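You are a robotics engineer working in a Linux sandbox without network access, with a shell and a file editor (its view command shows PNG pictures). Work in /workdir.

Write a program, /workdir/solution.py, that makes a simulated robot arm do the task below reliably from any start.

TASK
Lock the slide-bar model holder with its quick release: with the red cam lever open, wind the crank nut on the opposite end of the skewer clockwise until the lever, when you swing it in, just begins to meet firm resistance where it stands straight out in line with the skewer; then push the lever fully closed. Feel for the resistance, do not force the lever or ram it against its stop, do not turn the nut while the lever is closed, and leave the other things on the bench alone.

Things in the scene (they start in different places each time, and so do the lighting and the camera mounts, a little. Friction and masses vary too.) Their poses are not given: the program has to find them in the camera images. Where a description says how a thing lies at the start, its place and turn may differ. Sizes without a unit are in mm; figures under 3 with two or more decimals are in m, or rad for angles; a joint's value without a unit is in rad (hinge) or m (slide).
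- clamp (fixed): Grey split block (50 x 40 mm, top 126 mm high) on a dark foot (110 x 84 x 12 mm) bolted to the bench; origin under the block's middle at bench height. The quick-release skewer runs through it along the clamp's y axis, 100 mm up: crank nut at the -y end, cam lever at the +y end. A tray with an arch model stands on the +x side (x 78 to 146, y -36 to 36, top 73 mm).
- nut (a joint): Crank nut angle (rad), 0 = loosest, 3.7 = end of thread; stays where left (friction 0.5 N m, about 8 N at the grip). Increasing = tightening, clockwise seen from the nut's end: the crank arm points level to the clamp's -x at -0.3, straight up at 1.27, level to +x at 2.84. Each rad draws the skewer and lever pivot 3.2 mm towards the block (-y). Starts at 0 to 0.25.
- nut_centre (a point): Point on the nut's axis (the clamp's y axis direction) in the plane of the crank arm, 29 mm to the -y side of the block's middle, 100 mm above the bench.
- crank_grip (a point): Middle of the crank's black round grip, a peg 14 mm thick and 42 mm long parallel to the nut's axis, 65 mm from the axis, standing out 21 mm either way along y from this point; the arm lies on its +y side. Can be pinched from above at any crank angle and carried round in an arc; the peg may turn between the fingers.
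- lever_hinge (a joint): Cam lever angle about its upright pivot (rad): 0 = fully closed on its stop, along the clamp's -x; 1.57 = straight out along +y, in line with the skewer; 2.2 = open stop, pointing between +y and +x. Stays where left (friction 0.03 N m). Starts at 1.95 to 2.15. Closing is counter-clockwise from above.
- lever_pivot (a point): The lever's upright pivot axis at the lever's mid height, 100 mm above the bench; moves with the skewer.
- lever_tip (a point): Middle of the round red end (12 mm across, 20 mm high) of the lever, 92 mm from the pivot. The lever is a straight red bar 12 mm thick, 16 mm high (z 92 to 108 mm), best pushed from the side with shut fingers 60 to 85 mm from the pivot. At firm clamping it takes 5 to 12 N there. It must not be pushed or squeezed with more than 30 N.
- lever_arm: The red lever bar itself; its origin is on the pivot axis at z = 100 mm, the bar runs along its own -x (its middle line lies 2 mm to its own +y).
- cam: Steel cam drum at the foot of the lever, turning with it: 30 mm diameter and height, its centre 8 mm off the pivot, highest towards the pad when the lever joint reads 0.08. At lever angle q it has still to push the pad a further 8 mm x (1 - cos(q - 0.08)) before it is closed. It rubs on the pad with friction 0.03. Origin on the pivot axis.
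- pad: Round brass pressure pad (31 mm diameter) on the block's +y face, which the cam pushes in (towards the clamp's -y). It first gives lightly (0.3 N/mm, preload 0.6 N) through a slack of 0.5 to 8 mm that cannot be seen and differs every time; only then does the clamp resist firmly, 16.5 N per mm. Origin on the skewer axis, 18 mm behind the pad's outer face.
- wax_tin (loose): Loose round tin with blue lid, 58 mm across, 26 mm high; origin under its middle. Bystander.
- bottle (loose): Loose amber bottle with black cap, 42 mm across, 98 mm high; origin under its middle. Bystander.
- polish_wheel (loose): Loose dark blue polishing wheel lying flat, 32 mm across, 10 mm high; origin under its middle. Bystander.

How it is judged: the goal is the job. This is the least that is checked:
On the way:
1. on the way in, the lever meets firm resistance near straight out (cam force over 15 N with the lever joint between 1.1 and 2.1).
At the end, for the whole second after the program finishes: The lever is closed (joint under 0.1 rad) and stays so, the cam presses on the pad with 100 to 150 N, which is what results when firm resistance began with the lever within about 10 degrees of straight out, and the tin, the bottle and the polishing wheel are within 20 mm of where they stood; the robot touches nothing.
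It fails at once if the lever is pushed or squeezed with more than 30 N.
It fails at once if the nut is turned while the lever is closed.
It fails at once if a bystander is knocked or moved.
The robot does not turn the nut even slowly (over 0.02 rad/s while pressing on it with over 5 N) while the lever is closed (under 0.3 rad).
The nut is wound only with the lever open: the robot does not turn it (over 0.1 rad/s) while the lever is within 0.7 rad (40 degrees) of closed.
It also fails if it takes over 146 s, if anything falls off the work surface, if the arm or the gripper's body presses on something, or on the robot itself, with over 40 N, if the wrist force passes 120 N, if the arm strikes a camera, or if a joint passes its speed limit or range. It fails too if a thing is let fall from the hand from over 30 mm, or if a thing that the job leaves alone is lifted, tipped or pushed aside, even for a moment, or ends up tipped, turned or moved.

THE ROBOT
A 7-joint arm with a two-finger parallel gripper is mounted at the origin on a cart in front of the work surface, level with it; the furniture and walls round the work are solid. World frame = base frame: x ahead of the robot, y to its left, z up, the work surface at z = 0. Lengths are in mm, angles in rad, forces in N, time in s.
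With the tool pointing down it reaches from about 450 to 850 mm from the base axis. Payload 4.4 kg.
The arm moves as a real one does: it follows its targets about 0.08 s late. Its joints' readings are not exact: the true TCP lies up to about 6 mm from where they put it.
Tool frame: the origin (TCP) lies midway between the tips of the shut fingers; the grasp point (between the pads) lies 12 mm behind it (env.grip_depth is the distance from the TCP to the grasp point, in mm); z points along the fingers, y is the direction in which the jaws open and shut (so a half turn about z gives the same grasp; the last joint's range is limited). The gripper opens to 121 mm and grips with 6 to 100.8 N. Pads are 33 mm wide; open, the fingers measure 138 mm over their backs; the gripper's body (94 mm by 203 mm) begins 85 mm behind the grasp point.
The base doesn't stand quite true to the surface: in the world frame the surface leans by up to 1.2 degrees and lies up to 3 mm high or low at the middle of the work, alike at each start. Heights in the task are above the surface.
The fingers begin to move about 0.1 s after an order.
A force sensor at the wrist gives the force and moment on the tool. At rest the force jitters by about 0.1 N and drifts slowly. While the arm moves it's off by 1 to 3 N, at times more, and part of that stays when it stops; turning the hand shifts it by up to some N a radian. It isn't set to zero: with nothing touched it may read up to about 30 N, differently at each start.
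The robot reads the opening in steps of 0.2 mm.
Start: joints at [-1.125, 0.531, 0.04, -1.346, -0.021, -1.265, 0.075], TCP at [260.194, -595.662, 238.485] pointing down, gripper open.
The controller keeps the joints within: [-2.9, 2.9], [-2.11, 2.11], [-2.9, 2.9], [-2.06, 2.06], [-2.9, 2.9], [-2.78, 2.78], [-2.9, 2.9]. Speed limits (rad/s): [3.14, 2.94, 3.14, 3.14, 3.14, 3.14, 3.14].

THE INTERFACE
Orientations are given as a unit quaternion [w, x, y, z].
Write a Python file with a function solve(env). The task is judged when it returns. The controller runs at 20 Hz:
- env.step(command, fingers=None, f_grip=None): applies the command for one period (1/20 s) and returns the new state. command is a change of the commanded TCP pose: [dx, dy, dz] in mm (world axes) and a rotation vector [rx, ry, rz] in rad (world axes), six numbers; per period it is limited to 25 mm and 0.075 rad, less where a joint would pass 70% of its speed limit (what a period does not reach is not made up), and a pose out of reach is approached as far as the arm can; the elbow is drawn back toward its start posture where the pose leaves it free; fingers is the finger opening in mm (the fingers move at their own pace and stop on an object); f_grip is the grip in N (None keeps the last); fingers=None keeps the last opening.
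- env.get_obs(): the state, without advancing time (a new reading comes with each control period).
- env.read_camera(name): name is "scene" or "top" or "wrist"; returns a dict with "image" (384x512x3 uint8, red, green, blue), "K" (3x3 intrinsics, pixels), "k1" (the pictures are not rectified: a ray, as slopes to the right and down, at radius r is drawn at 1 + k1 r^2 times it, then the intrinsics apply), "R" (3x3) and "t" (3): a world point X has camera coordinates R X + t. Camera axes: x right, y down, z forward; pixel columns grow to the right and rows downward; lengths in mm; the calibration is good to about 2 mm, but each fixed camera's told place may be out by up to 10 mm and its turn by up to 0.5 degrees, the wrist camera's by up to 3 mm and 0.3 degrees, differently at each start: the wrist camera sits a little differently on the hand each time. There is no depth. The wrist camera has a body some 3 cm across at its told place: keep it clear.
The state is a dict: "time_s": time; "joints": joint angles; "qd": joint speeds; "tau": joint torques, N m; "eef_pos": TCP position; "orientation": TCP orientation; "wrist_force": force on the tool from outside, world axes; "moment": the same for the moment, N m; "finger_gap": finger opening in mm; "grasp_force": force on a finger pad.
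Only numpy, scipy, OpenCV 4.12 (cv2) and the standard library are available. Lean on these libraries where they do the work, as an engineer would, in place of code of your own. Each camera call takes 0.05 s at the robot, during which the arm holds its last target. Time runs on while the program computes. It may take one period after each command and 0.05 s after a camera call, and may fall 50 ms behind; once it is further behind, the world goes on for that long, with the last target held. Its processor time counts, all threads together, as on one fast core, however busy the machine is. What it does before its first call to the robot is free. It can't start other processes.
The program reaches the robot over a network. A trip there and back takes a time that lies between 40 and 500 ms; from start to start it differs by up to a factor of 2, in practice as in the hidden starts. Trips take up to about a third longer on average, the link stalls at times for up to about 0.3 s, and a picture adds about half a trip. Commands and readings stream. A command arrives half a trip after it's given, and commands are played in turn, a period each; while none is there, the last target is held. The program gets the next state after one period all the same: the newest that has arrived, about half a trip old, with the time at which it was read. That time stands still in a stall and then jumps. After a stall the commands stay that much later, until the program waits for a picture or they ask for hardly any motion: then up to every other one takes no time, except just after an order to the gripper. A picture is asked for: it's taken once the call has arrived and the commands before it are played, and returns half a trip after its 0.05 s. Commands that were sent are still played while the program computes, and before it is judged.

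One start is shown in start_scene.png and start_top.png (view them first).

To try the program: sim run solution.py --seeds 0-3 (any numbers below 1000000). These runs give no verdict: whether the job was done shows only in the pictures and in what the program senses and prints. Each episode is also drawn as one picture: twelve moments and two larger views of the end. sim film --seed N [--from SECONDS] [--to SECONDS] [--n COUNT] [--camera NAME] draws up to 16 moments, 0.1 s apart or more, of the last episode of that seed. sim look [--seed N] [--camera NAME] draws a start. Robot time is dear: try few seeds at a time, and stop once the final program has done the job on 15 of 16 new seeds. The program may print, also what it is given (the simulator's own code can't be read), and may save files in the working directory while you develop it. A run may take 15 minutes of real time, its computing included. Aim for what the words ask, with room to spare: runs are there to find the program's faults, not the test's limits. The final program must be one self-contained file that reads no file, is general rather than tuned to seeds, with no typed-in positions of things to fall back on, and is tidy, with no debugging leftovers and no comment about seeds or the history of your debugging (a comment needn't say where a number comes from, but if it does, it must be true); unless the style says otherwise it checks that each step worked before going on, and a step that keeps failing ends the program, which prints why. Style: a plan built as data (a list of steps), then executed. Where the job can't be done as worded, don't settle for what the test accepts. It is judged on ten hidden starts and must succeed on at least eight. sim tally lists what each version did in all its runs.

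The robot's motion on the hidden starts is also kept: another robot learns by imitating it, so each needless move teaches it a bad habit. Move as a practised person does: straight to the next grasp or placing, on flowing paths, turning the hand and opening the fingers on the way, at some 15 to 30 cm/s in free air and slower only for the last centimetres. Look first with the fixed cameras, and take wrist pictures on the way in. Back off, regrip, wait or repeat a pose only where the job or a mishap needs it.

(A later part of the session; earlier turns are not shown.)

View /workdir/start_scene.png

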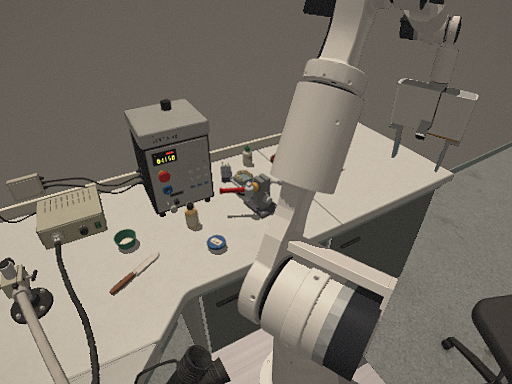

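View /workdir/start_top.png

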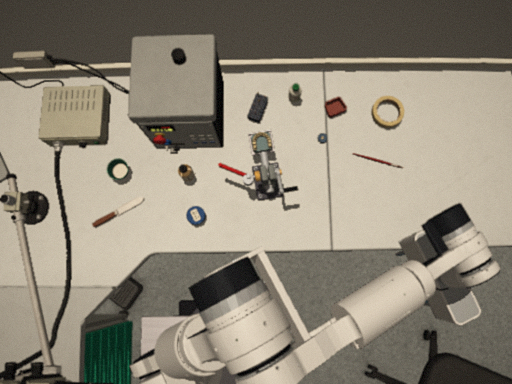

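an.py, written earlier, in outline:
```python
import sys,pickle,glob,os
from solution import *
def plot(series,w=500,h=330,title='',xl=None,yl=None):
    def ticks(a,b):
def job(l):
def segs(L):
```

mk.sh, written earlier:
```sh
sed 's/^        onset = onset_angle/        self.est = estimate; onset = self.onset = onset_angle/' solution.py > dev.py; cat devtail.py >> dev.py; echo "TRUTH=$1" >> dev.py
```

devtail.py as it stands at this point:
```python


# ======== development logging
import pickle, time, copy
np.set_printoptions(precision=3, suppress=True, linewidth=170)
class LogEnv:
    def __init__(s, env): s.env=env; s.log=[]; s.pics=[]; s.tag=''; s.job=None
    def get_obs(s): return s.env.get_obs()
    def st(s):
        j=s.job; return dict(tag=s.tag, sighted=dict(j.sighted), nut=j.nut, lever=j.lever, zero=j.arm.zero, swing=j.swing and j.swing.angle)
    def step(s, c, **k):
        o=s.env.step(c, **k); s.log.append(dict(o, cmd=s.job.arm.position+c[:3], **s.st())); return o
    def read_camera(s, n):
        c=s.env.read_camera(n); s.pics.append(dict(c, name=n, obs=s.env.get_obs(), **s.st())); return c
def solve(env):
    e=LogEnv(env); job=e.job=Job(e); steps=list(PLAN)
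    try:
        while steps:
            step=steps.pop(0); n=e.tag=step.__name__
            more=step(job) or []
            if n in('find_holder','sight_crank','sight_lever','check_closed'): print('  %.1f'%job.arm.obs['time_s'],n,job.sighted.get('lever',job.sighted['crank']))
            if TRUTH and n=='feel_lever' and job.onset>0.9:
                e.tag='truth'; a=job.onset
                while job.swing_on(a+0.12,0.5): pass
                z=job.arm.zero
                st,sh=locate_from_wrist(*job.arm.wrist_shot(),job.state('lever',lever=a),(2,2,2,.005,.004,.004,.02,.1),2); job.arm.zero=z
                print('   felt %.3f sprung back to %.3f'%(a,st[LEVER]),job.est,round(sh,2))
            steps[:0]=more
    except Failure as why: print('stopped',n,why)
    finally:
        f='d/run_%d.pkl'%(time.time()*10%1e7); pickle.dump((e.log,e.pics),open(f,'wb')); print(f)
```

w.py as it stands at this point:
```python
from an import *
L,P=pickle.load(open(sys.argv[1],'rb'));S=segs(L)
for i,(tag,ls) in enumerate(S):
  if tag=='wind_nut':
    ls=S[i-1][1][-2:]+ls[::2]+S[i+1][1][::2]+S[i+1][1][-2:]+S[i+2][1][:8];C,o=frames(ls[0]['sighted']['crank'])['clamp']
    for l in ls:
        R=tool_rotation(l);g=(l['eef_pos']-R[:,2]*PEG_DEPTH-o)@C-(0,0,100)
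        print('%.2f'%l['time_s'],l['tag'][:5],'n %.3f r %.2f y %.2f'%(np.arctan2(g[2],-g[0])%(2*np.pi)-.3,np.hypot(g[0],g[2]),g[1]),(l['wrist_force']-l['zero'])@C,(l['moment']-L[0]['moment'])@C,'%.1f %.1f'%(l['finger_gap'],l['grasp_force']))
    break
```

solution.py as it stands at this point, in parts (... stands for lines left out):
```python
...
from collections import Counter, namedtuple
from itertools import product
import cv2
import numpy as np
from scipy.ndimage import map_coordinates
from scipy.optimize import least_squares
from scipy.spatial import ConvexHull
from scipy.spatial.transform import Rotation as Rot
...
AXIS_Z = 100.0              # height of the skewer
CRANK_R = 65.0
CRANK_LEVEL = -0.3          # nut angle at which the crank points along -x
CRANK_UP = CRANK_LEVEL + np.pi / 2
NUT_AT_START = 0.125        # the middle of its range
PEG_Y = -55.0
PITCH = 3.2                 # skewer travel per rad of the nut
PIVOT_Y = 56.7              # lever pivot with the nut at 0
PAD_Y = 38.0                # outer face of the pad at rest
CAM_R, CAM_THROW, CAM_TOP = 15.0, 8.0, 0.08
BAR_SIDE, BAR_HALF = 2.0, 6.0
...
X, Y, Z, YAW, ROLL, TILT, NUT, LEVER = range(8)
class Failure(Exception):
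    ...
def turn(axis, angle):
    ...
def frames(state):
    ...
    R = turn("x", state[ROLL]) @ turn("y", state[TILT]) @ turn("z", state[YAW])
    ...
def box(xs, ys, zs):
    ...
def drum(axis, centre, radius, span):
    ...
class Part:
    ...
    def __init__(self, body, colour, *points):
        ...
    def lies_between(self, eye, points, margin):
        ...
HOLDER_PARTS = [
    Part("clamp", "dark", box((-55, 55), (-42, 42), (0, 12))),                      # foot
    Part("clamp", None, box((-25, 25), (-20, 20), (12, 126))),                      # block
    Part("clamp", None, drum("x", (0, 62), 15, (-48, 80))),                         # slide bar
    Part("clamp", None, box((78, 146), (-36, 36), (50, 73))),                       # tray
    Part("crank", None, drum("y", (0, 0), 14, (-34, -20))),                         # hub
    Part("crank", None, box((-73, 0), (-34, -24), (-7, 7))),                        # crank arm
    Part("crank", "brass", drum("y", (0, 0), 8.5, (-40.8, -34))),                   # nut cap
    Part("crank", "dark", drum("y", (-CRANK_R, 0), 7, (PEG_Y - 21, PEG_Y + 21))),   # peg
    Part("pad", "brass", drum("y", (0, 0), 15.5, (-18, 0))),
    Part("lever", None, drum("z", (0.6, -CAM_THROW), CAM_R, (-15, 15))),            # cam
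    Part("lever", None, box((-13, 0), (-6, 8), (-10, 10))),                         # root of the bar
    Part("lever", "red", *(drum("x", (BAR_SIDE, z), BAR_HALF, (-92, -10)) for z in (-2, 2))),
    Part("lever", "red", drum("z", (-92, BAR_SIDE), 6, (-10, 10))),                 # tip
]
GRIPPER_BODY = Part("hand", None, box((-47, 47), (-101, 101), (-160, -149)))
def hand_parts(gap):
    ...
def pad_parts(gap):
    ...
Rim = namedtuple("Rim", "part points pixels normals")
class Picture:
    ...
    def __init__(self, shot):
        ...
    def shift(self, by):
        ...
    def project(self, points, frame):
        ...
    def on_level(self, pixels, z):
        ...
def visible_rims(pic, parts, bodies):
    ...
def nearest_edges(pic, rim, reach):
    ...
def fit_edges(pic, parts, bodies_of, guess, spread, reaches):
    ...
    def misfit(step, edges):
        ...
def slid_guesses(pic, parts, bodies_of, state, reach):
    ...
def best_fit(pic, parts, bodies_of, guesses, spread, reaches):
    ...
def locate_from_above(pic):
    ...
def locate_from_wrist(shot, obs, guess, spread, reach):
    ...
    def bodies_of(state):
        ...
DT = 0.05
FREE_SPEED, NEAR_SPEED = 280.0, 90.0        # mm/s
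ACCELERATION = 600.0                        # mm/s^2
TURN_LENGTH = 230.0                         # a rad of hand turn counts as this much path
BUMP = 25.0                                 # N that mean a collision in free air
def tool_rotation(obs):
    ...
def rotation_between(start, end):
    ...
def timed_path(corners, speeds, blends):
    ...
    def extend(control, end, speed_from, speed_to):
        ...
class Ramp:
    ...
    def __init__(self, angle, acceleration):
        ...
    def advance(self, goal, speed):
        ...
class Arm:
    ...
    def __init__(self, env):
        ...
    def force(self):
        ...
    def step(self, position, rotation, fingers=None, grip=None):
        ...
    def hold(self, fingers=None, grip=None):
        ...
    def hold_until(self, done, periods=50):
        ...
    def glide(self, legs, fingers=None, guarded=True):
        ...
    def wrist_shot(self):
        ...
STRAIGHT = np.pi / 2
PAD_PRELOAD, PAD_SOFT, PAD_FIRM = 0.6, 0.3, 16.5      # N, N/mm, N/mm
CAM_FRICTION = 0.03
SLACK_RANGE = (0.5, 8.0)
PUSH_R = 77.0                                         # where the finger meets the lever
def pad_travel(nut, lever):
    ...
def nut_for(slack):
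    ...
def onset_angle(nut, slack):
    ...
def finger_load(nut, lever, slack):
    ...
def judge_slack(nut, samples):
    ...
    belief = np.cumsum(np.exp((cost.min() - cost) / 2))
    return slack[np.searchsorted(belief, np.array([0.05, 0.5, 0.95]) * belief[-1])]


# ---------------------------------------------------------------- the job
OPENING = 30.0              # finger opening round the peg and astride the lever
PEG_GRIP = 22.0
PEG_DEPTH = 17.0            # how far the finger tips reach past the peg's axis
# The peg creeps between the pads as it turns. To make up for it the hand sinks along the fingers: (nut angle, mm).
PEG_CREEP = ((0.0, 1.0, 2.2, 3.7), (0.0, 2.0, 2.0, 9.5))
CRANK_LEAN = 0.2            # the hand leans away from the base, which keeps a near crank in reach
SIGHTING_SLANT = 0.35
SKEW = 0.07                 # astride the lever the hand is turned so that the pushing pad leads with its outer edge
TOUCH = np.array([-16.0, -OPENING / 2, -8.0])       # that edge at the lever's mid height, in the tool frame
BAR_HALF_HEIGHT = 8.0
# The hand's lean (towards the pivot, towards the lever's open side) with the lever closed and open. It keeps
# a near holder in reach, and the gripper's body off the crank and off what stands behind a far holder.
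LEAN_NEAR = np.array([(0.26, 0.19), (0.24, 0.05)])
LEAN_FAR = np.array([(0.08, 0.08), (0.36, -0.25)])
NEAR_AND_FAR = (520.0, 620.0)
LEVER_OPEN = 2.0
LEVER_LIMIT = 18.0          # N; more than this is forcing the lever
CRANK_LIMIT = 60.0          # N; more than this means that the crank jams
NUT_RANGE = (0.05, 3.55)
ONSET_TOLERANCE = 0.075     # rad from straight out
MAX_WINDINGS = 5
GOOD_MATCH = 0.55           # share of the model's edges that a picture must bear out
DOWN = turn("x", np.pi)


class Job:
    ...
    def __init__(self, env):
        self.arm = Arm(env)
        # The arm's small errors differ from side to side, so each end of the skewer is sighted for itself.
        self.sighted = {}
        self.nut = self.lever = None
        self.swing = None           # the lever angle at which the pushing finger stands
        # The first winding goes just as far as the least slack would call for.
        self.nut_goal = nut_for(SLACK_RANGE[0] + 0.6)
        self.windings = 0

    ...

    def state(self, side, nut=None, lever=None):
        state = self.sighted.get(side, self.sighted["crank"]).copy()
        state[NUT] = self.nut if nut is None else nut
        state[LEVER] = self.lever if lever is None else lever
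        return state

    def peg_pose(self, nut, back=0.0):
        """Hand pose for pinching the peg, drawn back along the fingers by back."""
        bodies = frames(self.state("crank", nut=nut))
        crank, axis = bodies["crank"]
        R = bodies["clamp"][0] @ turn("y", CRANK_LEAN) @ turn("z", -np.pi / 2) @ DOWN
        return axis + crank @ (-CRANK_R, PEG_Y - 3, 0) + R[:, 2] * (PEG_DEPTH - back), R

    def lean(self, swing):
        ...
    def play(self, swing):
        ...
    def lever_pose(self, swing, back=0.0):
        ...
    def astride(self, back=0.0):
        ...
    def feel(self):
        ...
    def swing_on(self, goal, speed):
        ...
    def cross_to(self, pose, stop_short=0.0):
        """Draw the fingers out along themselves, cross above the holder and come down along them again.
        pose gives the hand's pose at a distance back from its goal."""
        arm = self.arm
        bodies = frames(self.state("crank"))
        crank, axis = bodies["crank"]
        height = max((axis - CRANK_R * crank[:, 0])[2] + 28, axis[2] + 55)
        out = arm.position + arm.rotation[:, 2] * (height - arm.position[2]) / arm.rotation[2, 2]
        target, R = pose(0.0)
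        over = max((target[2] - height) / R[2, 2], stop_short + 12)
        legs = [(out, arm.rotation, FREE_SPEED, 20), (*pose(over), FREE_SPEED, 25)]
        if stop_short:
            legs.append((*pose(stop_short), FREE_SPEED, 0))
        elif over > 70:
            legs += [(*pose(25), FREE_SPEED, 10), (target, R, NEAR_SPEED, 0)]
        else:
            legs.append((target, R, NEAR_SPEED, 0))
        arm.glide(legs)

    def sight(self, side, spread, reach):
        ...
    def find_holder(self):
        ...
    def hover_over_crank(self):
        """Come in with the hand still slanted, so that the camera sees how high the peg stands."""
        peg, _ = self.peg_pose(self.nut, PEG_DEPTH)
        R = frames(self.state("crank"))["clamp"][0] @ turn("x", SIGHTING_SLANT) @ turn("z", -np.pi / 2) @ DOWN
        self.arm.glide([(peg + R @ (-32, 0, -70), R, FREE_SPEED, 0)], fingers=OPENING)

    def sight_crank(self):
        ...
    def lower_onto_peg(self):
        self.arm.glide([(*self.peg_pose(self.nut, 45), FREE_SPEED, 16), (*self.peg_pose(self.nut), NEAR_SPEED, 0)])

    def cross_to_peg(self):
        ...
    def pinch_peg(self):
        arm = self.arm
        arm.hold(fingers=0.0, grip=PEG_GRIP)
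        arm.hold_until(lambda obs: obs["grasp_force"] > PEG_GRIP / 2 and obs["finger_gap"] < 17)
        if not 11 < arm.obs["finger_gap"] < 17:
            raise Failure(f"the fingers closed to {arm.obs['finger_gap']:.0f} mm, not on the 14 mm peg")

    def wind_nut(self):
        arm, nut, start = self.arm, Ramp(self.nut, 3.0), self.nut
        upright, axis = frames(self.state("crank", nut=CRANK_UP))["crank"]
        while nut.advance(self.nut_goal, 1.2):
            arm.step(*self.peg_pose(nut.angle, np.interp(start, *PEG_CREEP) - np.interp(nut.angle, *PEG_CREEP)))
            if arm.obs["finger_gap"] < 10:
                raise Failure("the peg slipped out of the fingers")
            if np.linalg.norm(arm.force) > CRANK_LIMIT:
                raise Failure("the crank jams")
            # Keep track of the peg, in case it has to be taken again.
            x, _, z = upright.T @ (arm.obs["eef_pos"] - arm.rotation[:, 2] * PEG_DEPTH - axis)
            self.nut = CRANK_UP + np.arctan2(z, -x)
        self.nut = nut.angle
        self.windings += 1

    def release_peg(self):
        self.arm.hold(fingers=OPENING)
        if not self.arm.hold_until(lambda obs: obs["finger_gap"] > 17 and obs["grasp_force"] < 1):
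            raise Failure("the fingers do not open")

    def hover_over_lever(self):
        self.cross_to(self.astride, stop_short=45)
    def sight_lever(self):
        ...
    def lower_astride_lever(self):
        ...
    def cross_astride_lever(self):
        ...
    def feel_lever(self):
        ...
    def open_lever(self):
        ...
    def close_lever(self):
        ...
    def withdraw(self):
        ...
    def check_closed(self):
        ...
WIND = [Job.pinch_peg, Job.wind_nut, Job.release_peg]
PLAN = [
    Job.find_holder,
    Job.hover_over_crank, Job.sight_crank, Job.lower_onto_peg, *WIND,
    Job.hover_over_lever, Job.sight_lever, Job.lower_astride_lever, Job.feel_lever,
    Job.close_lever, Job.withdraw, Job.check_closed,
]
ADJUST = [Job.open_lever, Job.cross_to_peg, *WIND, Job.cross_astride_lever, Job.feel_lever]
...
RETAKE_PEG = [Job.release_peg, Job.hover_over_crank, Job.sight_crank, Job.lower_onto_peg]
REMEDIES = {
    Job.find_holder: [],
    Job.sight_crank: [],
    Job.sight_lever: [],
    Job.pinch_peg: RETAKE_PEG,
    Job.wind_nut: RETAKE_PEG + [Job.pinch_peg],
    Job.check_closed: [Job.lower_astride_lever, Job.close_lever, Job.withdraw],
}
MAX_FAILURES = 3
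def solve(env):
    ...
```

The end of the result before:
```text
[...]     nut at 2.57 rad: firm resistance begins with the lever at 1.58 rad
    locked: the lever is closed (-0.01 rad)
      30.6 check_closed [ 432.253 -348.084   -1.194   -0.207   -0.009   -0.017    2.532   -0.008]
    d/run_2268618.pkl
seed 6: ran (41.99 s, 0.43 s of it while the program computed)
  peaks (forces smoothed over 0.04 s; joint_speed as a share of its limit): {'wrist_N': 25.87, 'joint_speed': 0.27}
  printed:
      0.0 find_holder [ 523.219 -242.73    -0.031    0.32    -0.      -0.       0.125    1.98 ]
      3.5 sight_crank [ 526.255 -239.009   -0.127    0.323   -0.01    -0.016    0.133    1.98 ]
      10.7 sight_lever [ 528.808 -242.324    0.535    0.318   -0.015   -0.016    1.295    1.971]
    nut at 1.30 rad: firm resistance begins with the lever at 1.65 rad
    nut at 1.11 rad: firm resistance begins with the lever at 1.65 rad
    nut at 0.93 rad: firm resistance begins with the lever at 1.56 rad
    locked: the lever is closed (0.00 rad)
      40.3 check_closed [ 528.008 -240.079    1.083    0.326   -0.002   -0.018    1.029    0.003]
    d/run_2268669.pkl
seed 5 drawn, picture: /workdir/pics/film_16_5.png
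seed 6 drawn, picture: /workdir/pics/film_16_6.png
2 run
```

```bash
cd /workdir; sed -i "s|f='d/run_%d.pkl'%(time.time()\*10%1e7)|f='d/run_%d_%d.pkl'%(time.time()*10%1e7,job.sighted['crank'][0])|" devtail.py; python3 an.py d/run_2268418.pkl d/run_2268618.pkl d/run_2268669.pkl; python3 w.py d/run_2268618.pkl; python3 vw.py sight_crank,check_closed d/run_2268418.pkl d/run_2268618.pkl d/run_2268669.pkl
```

View /workdir/m.png

View /workdir/m2.png

```text
4.87 pinch n 0.000 r 65.49 y -58.42 [ 0.3   0.27 -0.06] [-0.01 -0.34 -0.02] 16.1 0.0
4.92 pinch n -0.000 r 65.95 y -58.38 [-1.72  1.84  0.59] [ 0.06 -0.    0.23] 13.1 21.1
4.95 wind_ n 0.001 r 65.94 y -58.44 [-1.11  1.98 -2.06] [ 0.3  -0.13  0.21] 13.1 21.6
5.04 wind_ n 0.000 r 65.96 y -58.41 [-1.61  0.86 -2.47] [0.1  0.01 0.25] 13.1 21.6
5.17 wind_ n 0.001 r 65.94 y -58.43 [-2.79  0.27 -3.21] [-0.04  0.18  0.27] 13.1 21.6
5.22 wind_ n 0.001 r 65.91 y -58.39 [-2.92 -0.15 -3.37] [-0.05  0.26  0.28] 13.1 21.7
5.38 wind_ n 0.001 r 65.92 y -58.41 [-4.27 -0.61 -4.51] [-0.21  0.45  0.32] 13.1 21.7
5.46 wind_ n 0.004 r 65.90 y -58.41 [-5.01 -0.86 -7.1 ] [-0.3   0.54  0.34] 13.1 21.8
5.53 wind_ n 0.014 r 65.97 y -58.37 [-3.74 -2.44 -9.67] [-0.56  0.27  0.36] 13.1 22.2
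5.62 wind_ n 0.060 r 65.94 y -58.32 [ -3.62  -3.11 -13.32] [-0.64  0.21  0.41] 13.1 23.0
5.71 wind_ n 0.122 r 65.97 y -58.31 [ -3.83  -2.55 -12.35] [-0.49  0.28  0.37] 13.3 22.9
5.85 wind_ n 0.269 r 66.21 y -58.40 [-5.29 -0.95 -9.35] [-0.15  0.77  0.3 ] 13.5 22.3
5.93 wind_ n 0.361 r 66.51 y -58.45 [-8.09 -0.16 -7.66] [0.04 1.28 0.33] 13.7 22.0
6.05 wind_ n 0.486 r 66.97 y -58.50 [-10.07   0.63  -5.01] [0.28 2.04 0.31] 13.8 22.0
6.17 wind_ n 0.621 r 67.60 y -58.58 [-14.04   1.86   0.9 ] [0.64 3.18 0.28] 13.8 22.0
6.27 wind_ n 0.710 r 68.03 y -58.64 [-18.17   4.21   7.03] [1.   4.37 0.19] 13.8 22.0
6.34 wind_ n 0.780 r 68.37 y -58.72 [-20.88   5.16  14.62] [1.42 5.43 0.1 ] 13.8 22.0
6.44 relea n 0.875 r 68.82 y -58.82 [-24.36   8.25  26.5 ] [ 2.08  6.96 -0.04] 13.8 21.9
6.56 relea n 0.985 r 69.39 y -58.97 [-26.55  10.51  43.18] [ 2.92  8.43 -0.26] 14.0 21.9
6.67 relea n 1.109 r 68.54 y -59.38 [-16.76  10.72  40.61] [ 2.54  5.98 -0.1 ] 13.8 22.0
6.78 relea n 1.206 r 67.91 y -59.32 [-12.06   7.05  34.81] [1.82 4.34 0.07] 13.8 22.1
6.86 relea n 1.232 r 67.71 y -59.31 [-10.65   7.01  34.28] [1.69 4.07 0.07] 13.8 22.1
6.97 relea n 1.241 r 67.30 y -59.41 [-7.42  2.88  7.78] [ 0.65  1.78 -0.08] 15.0 4.3
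6.97 relea n 1.241 r 67.30 y -59.41 [-7.42  2.88  7.78] [ 0.65  1.78 -0.08] 15.0 4.3
7.02 relea n 1.276 r 66.11 y -59.68 [ 0.19  0.34 -0.53] [ 0.01 -0.22 -0.01] 20.6 0.2
7.07 hover n 1.304 r 65.07 y -59.54 [ 0.86  0.22 -0.53] [-0.   -0.4  -0.04] 26.4 0.0
7.12 hover n 1.309 r 64.46 y -59.10 [ 0.25  0.24 -0.23] [ 0.02 -0.33 -0.03] 28.8 0.0
7.15 hover n 1.309 r 64.18 y -58.95 [ 0.15  0.46 -0.08] [-0.01 -0.32 -0.02] 29.4 0.0
7.20 hover n 1.310 r 63.89 y -58.83 [0.14 0.41 0.1 ] [-0.02 -0.34 -0.02] 29.7 0.0
7.25 hover n 1.309 r 63.69 y -58.77 [ 0.44 -0.06  0.31] [-0.03 -0.32 -0.02] 29.9 0.0
7.28 hover n 1.309 r 63.60 y -58.73 [ 0.42 -0.05  0.26] [-0.01 -0.32 -0.02] 29.9 0.0
7.33 hover n 1.308 r 63.42 y -58.62 [0.32 0.21 0.15] [-0.04 -0.31 -0.02] 29.9 0.0
7.38 hover n 1.306 r 63.33 y -58.46 [0.5  0.19 0.11] [ 0.01 -0.33 -0.02] 29.9 0.0
2268418 sight_crank [ 486.363 -190.583   -1.59    -0.201   -0.011   -0.014    0.104    1.975] 0.99 0.06s [-0.446 -0.97  -0.018] 0.95
2268618 sight_crank [ 432.002 -345.929   -2.673   -0.212   -0.006   -0.013    0.018    2.107] 0.96 0.06s [2.899 1.847 0.024] 0.97
2268669 sight_crank [ 526.254 -239.01    -0.121    0.323   -0.01    -0.016    0.132    1.98 ] 0.89 0.06s [ 0.088  1.914 -0.047] 0.95
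2268418 check_closed [ 486.408 -191.014    0.196   -0.199   -0.003   -0.02     2.765   -0.003] 0.9 0.06s [-0.4   -1.376 -0.018] 1.0
2268618 check_closed [ 432.247 -348.089   -1.112   -0.208   -0.01    -0.017    2.543   -0.01 ] 0.76 0.06s [3.212 1.398 0.009] 0.69
2268669 check_closed [ 528.123 -240.296   -0.054    0.329   -0.004   -0.014    1.002    0.006] 0.8 0.10s [ 0.775  1.82  -0.049] 0.94
```

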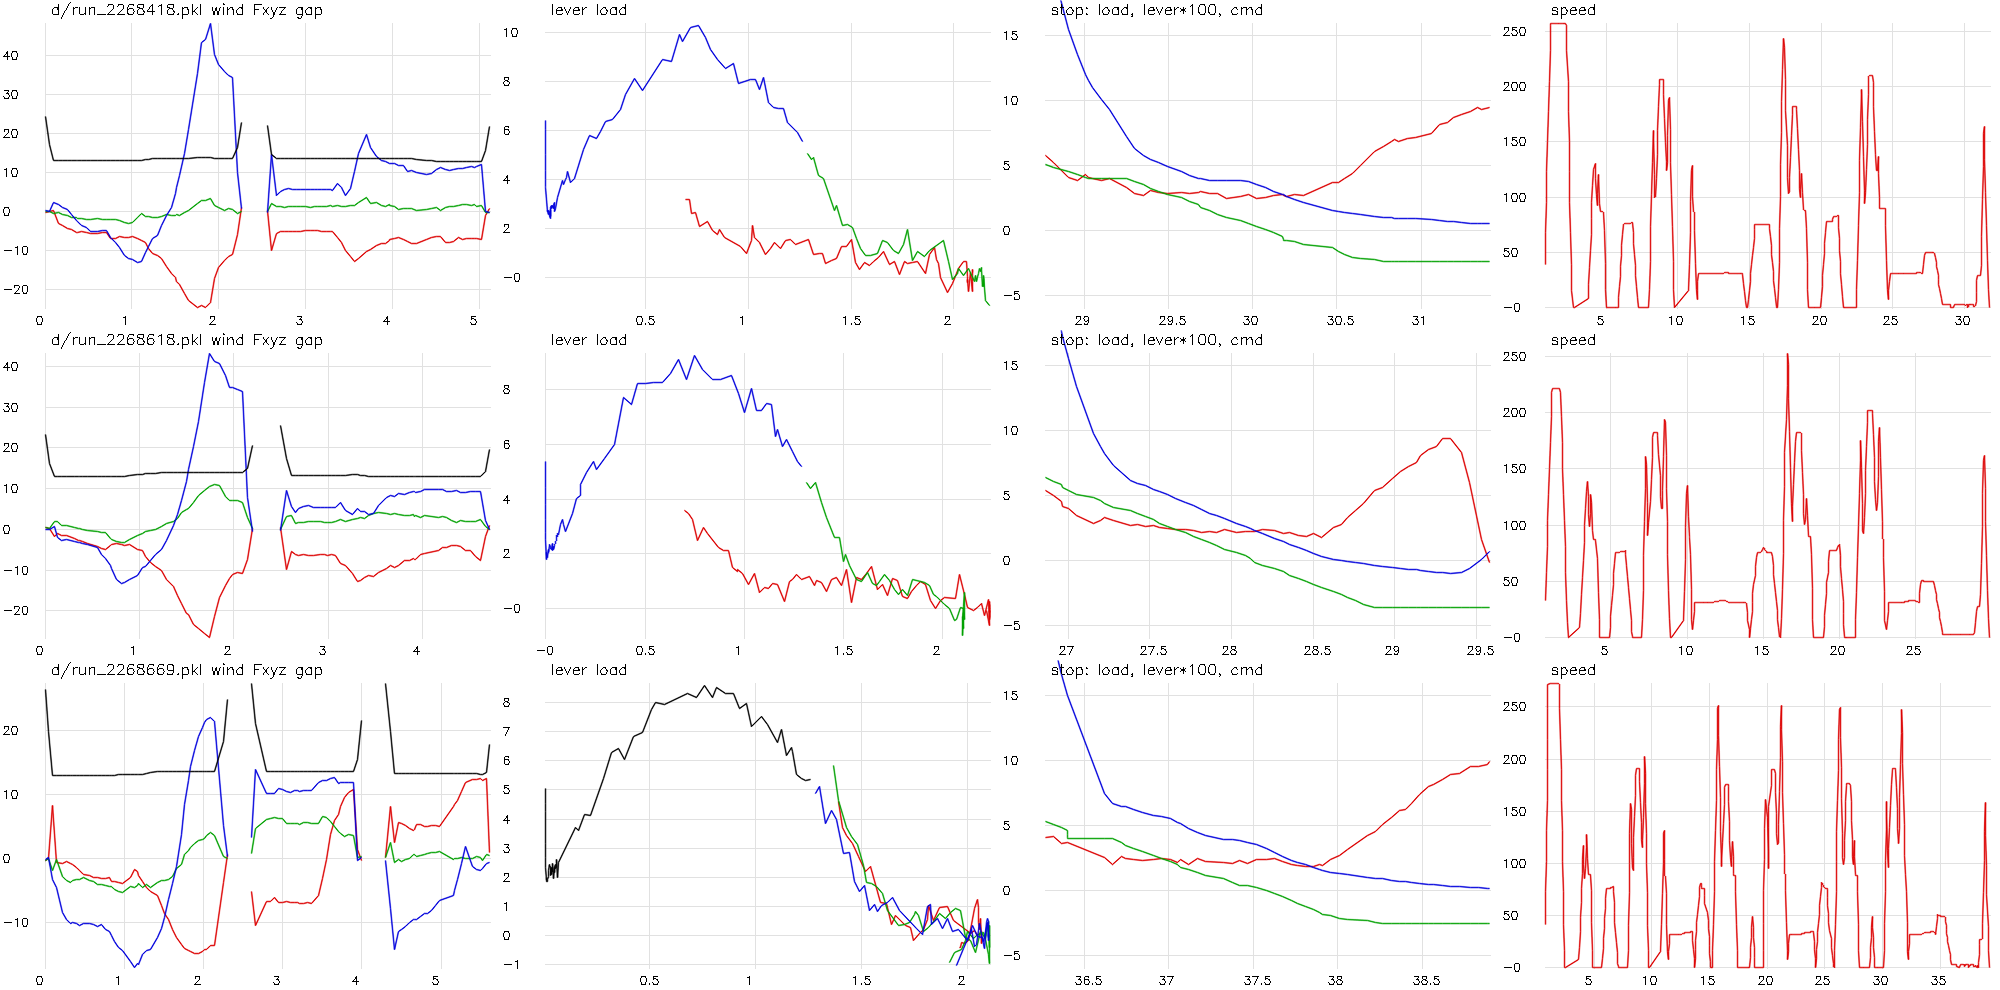

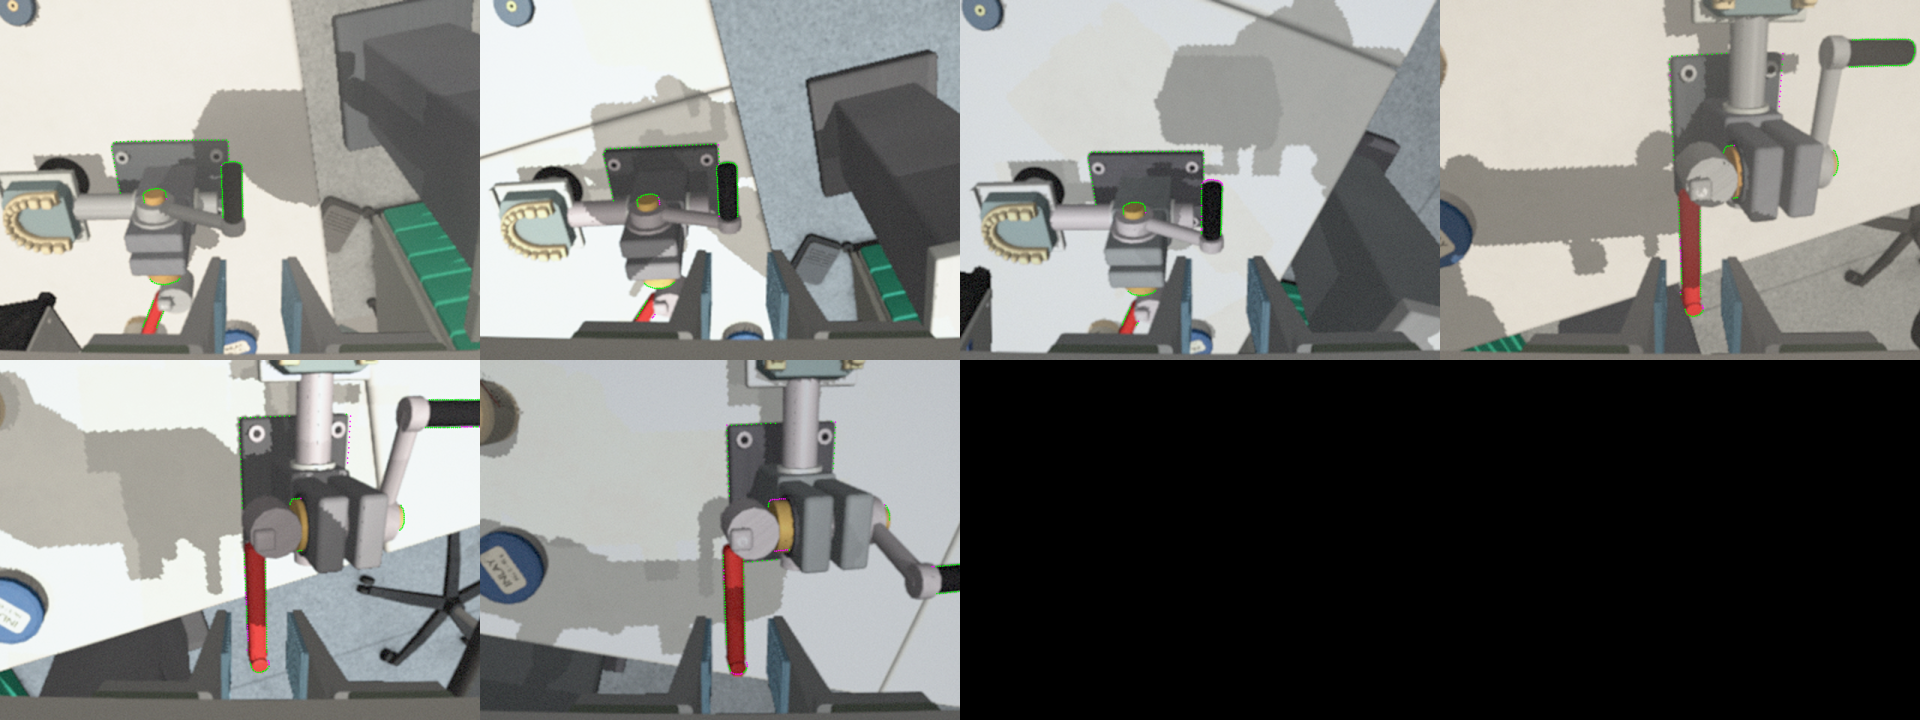

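```bash
cd /workdir; python3 - <<'E'
import re
s=open('solution.py').read()
def rep(a,b):
    global s
    assert a in s,a
    s=s.replace(a,b)
a=s.index('PEG_DEPTH = 17');b=s.index('CRANK_LEAN =')
s=s[:a]+'''# How far the finger tips reach past the peg's axis, as (nut angles, depths). Where friction has to lift the peg
# or pull it down, it rolls along one pad; the depth changes so as to let it.
PEG_DEPTH = ((0.0, 1.1, 2.3, 3.7), (20.5, 14.0, 14.0, 23.0))
NUT_LAG = 0.035             # the arm gives under the crank's load, so the nut stays this far behind the command
'''+s[b:]
a=s.index('    def peg_pose');b=s.index('    def lean(')
s=s[:a]+'''    def peg(self, nut):
        """The point to pinch: on the peg's axis, a little out from its middle to keep off the crank arm."""
        crank, axis = frames(self.state("crank", nut=nut))["crank"]
        return axis + crank @ (-CRANK_R, PEG_Y - 3, 0)

    def peg_pose(self, nut, back=0.0):
        """Hand pose for pinching the peg, drawn back along the fingers by back."""
        R = frames(self.state("crank"))["clamp"][0] @ turn("y", CRANK_LEAN) @ turn("z", -np.pi / 2) @ DOWN
        return self.peg(nut) + R[:, 2] * (np.interp(nut, *PEG_DEPTH) - back), R

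'''+s[b:]
rep('''        bodies = frames(self.state("crank"))
        crank, axis = bodies["crank"]
        height = max((axis - CRANK_R * crank[:, 0])[2] + 28, axis[2] + 55)
''','''        height = max(self.peg(self.nut)[2] + 28, self.state("crank")[Z] + AXIS_Z + 55)
''')
rep('''        peg, _ = self.peg_pose(self.nut, PEG_DEPTH)
''','')
rep('(peg + R @ (-32','(self.peg(self.nut) + R @ (-32')
a=s.index('    def wind_nut');b=s.index('    def release_peg')
s=s[:a]+'''    def wind_nut(self):
        arm, hand = self.arm, Ramp(self.nut, 3.0)
        upright, axis = frames(self.state("crank", nut=CRANK_UP))["crank"]
        goal = self.nut_goal + NUT_LAG * np.sign(self.nut_goal - self.nut)
        while hand.advance(goal, 1.2):
            arm.step(*self.peg_pose(hand.angle))
            if arm.obs["finger_gap"] < 10:
                raise Failure("the peg slipped out of the fingers")
            if np.linalg.norm(arm.force) > CRANK_LIMIT:
                raise Failure("the crank jams")
            # Keep track of the peg, in case it has to be taken again.
            x, _, z = upright.T @ (arm.obs["eef_pos"] - arm.rotation[:, 2] * np.interp(self.nut, *PEG_DEPTH) - axis)
            self.nut = CRANK_UP + np.arctan2(z, -x)
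        self.nut = self.nut_goal
        self.windings += 1

'''+s[b:]
rep('''        # The first winding goes just as far as the least slack would call for.
        self.nut_goal = nut_for(SLACK_RANGE[0] + 0.6)''','''        # The first winding goes about as far as the least slack would call for.
        self.nut_goal = nut_for(SLACK_RANGE[0] + 0.3)''')
rep('ONSET_TOLERANCE = 0.075 ','ONSET_TOLERANCE = 0.09  ')
rep('self.peg_pose(self.nut, 45)','self.peg_pose(self.nut, 48)')
open('solution.py','w').write(s)
E
sed -i 's/R\[:,2\]\*PEG_DEPTH/R[:,2]*np.interp(l["nut"],*PEG_DEPTH)/' w.py; sh mk.sh False; sim run dev.py --seeds 5-8 | tee o.txt;  python3 an.py $(grep -o 'd/run.*pkl' o.txt)
```

View /workdir/m.png

```text
seed 5: ran (32.09 s, 0.3 s of it while the program computed)
  peaks (forces smoothed over 0.04 s; joint_speed as a share of its limit): {'wrist_N': 18.62, 'joint_speed': 0.29}
  printed:
      0.0 find_holder [ 424.469 -345.086   -0.036   -0.251   -0.      -0.001    0.12     2.107]
      2.9 sight_crank [ 432.071 -345.86    -2.893   -0.212   -0.008   -0.012    0.008    2.107]
      9.6 sight_lever [ 433.675 -348.588   -1.852   -0.203   -0.011   -0.011    1.203    2.149]
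    nut at 1.21 rad: firm resistance begins with the lever at 1.01 rad
    nut at 2.50 rad: firm resistance begins with the lever at 1.58 rad
    locked: the lever is closed (-0.00 rad)
      30.5 check_closed [ 432.2   -348.091   -1.618   -0.201   -0.007   -0.017    2.498   -0.002]
    d/run_2269510_432.pkl
seed 6: ran (21.01 s, 0.37 s of it while the program computed)
  peaks (forces smoothed over 0.04 s; joint_speed as a share of its limit): {'wrist_N': 32.39, 'joint_speed': 0.24}
  printed:
      0.0 find_holder [ 523.219 -242.73    -0.031    0.32    -0.      -0.       0.125    1.98 ]
      3.5 sight_crank [ 526.255 -239.009   -0.127    0.323   -0.01    -0.016    0.133    1.98 ]
      10.5 sight_lever [ 528.784 -242.12     0.489    0.322   -0.014   -0.015    1.215    1.978]
    nut at 1.21 rad: firm resistance begins with the lever at 1.63 rad
    locked: the lever is closed (0.00 rad)
      19.4 check_closed [ 527.753 -240.064    1.936    0.327   -0.004   -0.018    1.207    0.003]
    d/run_2269458_526.pkl
seed 7: ran (31.25 s, 0.28 s of it while the program computed)
  peaks (forces smoothed over 0.04 s; joint_speed as a share of its limit): {'wrist_N': 30.84, 'joint_speed': 0.28}
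  printed:
      0.0 find_holder [ 519.892 -209.189   -0.041    0.163   -0.      -0.       0.125    2.026]
      3.3 sight_crank [ 520.431 -208.892   -1.134    0.174   -0.011   -0.014    0.169    2.026]
      9.8 sight_lever [ 523.424 -212.014    0.398    0.175   -0.012   -0.016    1.205    2.042]
    nut at 1.21 rad: firm resistance begins with the lever at 1.35 rad
    nut at 1.74 rad: firm resistance begins with the lever at 1.61 rad
    locked: the lever is closed (0.00 rad)
      29.7 check_closed [ 522.027 -210.432    0.876    0.177   -0.005   -0.018    1.753    0.   ]
    d/run_2269517_520.pkl
seed 8: ran (32.13 s, 0.31 s of it while the program computed)
  peaks (forces smoothed over 0.04 s; joint_speed as a share of its limit): {'wrist_N': 18.34, 'joint_speed': 0.28}
  printed:
      0.0 find_holder [ 428.67  -285.597   -0.006   -0.26    -0.      -0.001    0.122    2.017]
      3.4 sight_crank [ 433.644 -281.082   -1.785   -0.236   -0.009   -0.011    0.027    2.017]
      10.3 sight_lever [ 435.071 -283.701   -1.904   -0.233   -0.012   -0.014    1.19     2.042]
    nut at 1.21 rad: firm resistance begins with the lever at 1.42 rad
    nut at 1.58 rad: firm resistance begins with the lever at 1.58 rad
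    locked: the lever is closed (-0.00 rad)
      30.5 check_closed [ 434.469 -282.74    -0.35    -0.231   -0.008   -0.018    1.589   -0.001]
    d/run_2269519_433.pkl
seed 5 drawn, picture: /workdir/pics/film_20_5.png
seed 6 drawn, picture: /workdir/pics/film_20_6.png
seed 7 drawn, picture: /workdir/pics/film_20_7.png
seed 8 drawn, picture: /workdir/pics/film_20_8.png
4 run
```

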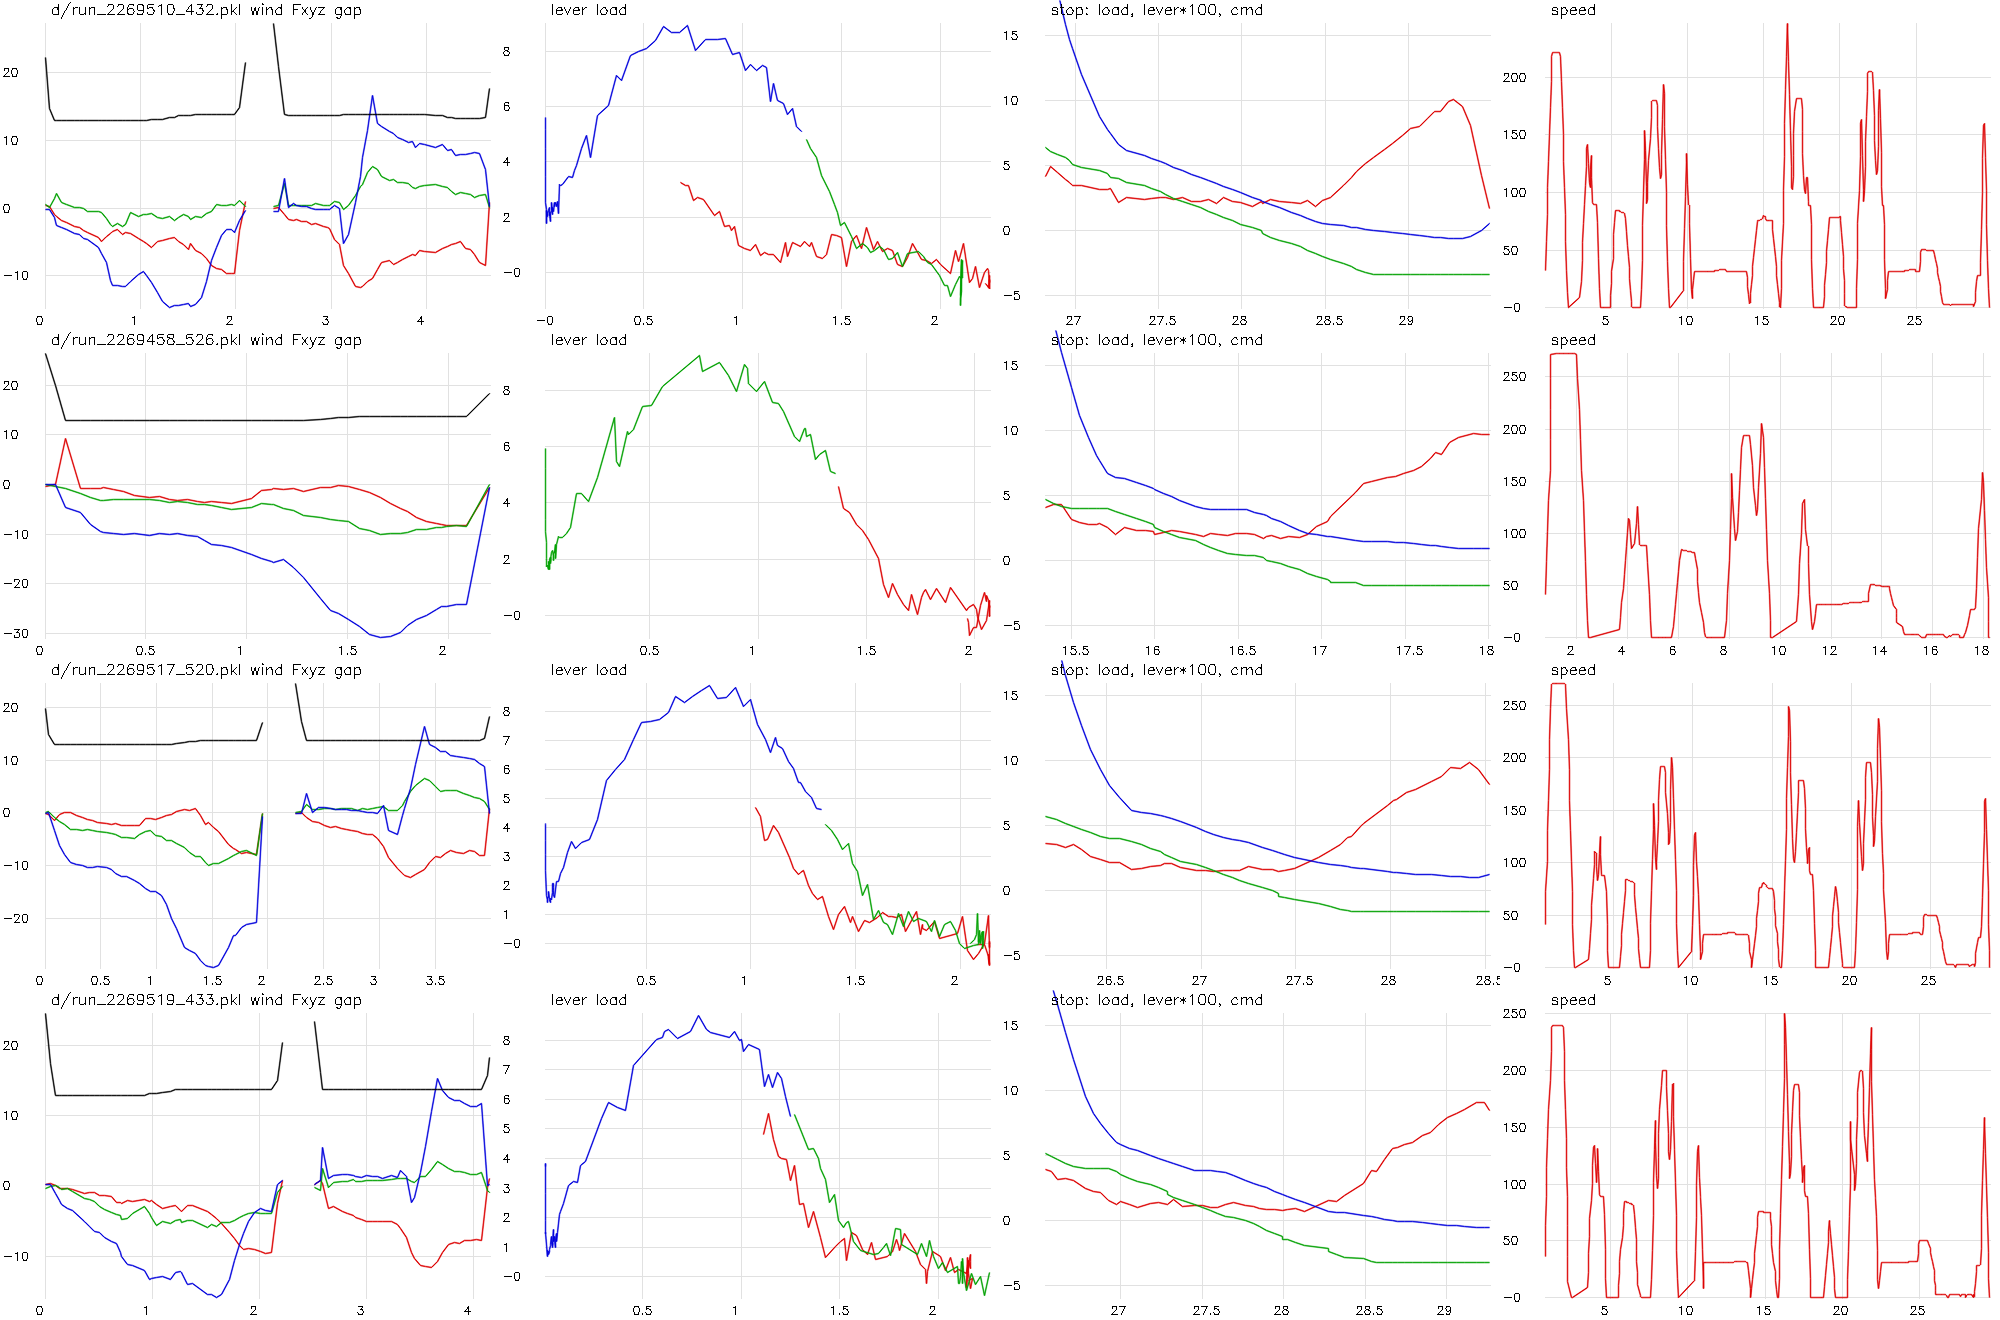

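```bash
cd /workdir; cat > chk.py <<'E'
from an import *
for f in sys.argv[1:]:
    L,P=pickle.load(open(f,'rb'));S=segs(L)
    for i,(tag,ls) in enumerate(S):
        if tag=='close_lever' and S[i-1][0]=='feel_lever':
            lv=S[i-1][1][0]['cmd'][2];n=ls[0]['nut']
            A={l['time_s']:felt(l) for l in S[i-1][1] if felt(l)[0]<l['lever']-.02 and l['eef_pos'][2]<lv+8}
            B={**A,**{l['time_s']:felt(l) for l in ls if felt(l)[0]>.8}}
            allv=np.array([felt(l) for l in ls+S[i+1][1][:20]])
            print(f,'early %.3f full %.3f'%tuple(onset_angle(n,judge_slack(n,list(X.values()))[1]) for X in (A,B)),'peak %.1f stop %.1f'%(allv[allv[:,0]>.3,1].max(),allv[allv[:,0]<.1,1].max()),'q4 %.2f'%min(l['joints'][3] for l in L),
              'free %.1f'%max(np.linalg.norm(l['wrist_force']-l['zero']) for t,x in S if t.startswith(('cross','hover','lower')) for l in x[12:]))
E
python3 chk.py d/run_2268* d/run_2269*
```

```text
d/run_2268418.pkl early 1.552 full 1.539 peak 10.3 stop 9.4 q4 -1.91 free 3.0
d/run_2268618.pkl early 1.577 full 1.571 peak 9.2 stop 9.4 q4 -1.95 free 3.2
d/run_2268669.pkl early 1.558 full 1.558 peak 8.6 stop 10.4 q4 -1.98 free 3.4
d/run_2269458_526.pkl early 1.633 full 1.627 peak 9.2 stop 9.9 q4 -1.98 free 2.0
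d/run_2269510_432.pkl early 1.583 full 1.583 peak 8.9 stop 10.1 q4 -1.95 free 3.7
d/run_2269517_520.pkl early 1.615 full 1.596 peak 8.9 stop 9.9 q4 -1.96 free 3.7
d/run_2269519_433.pkl early 1.577 full 1.571 peak 8.8 stop 9.1 q4 -1.96 free 2.8
```

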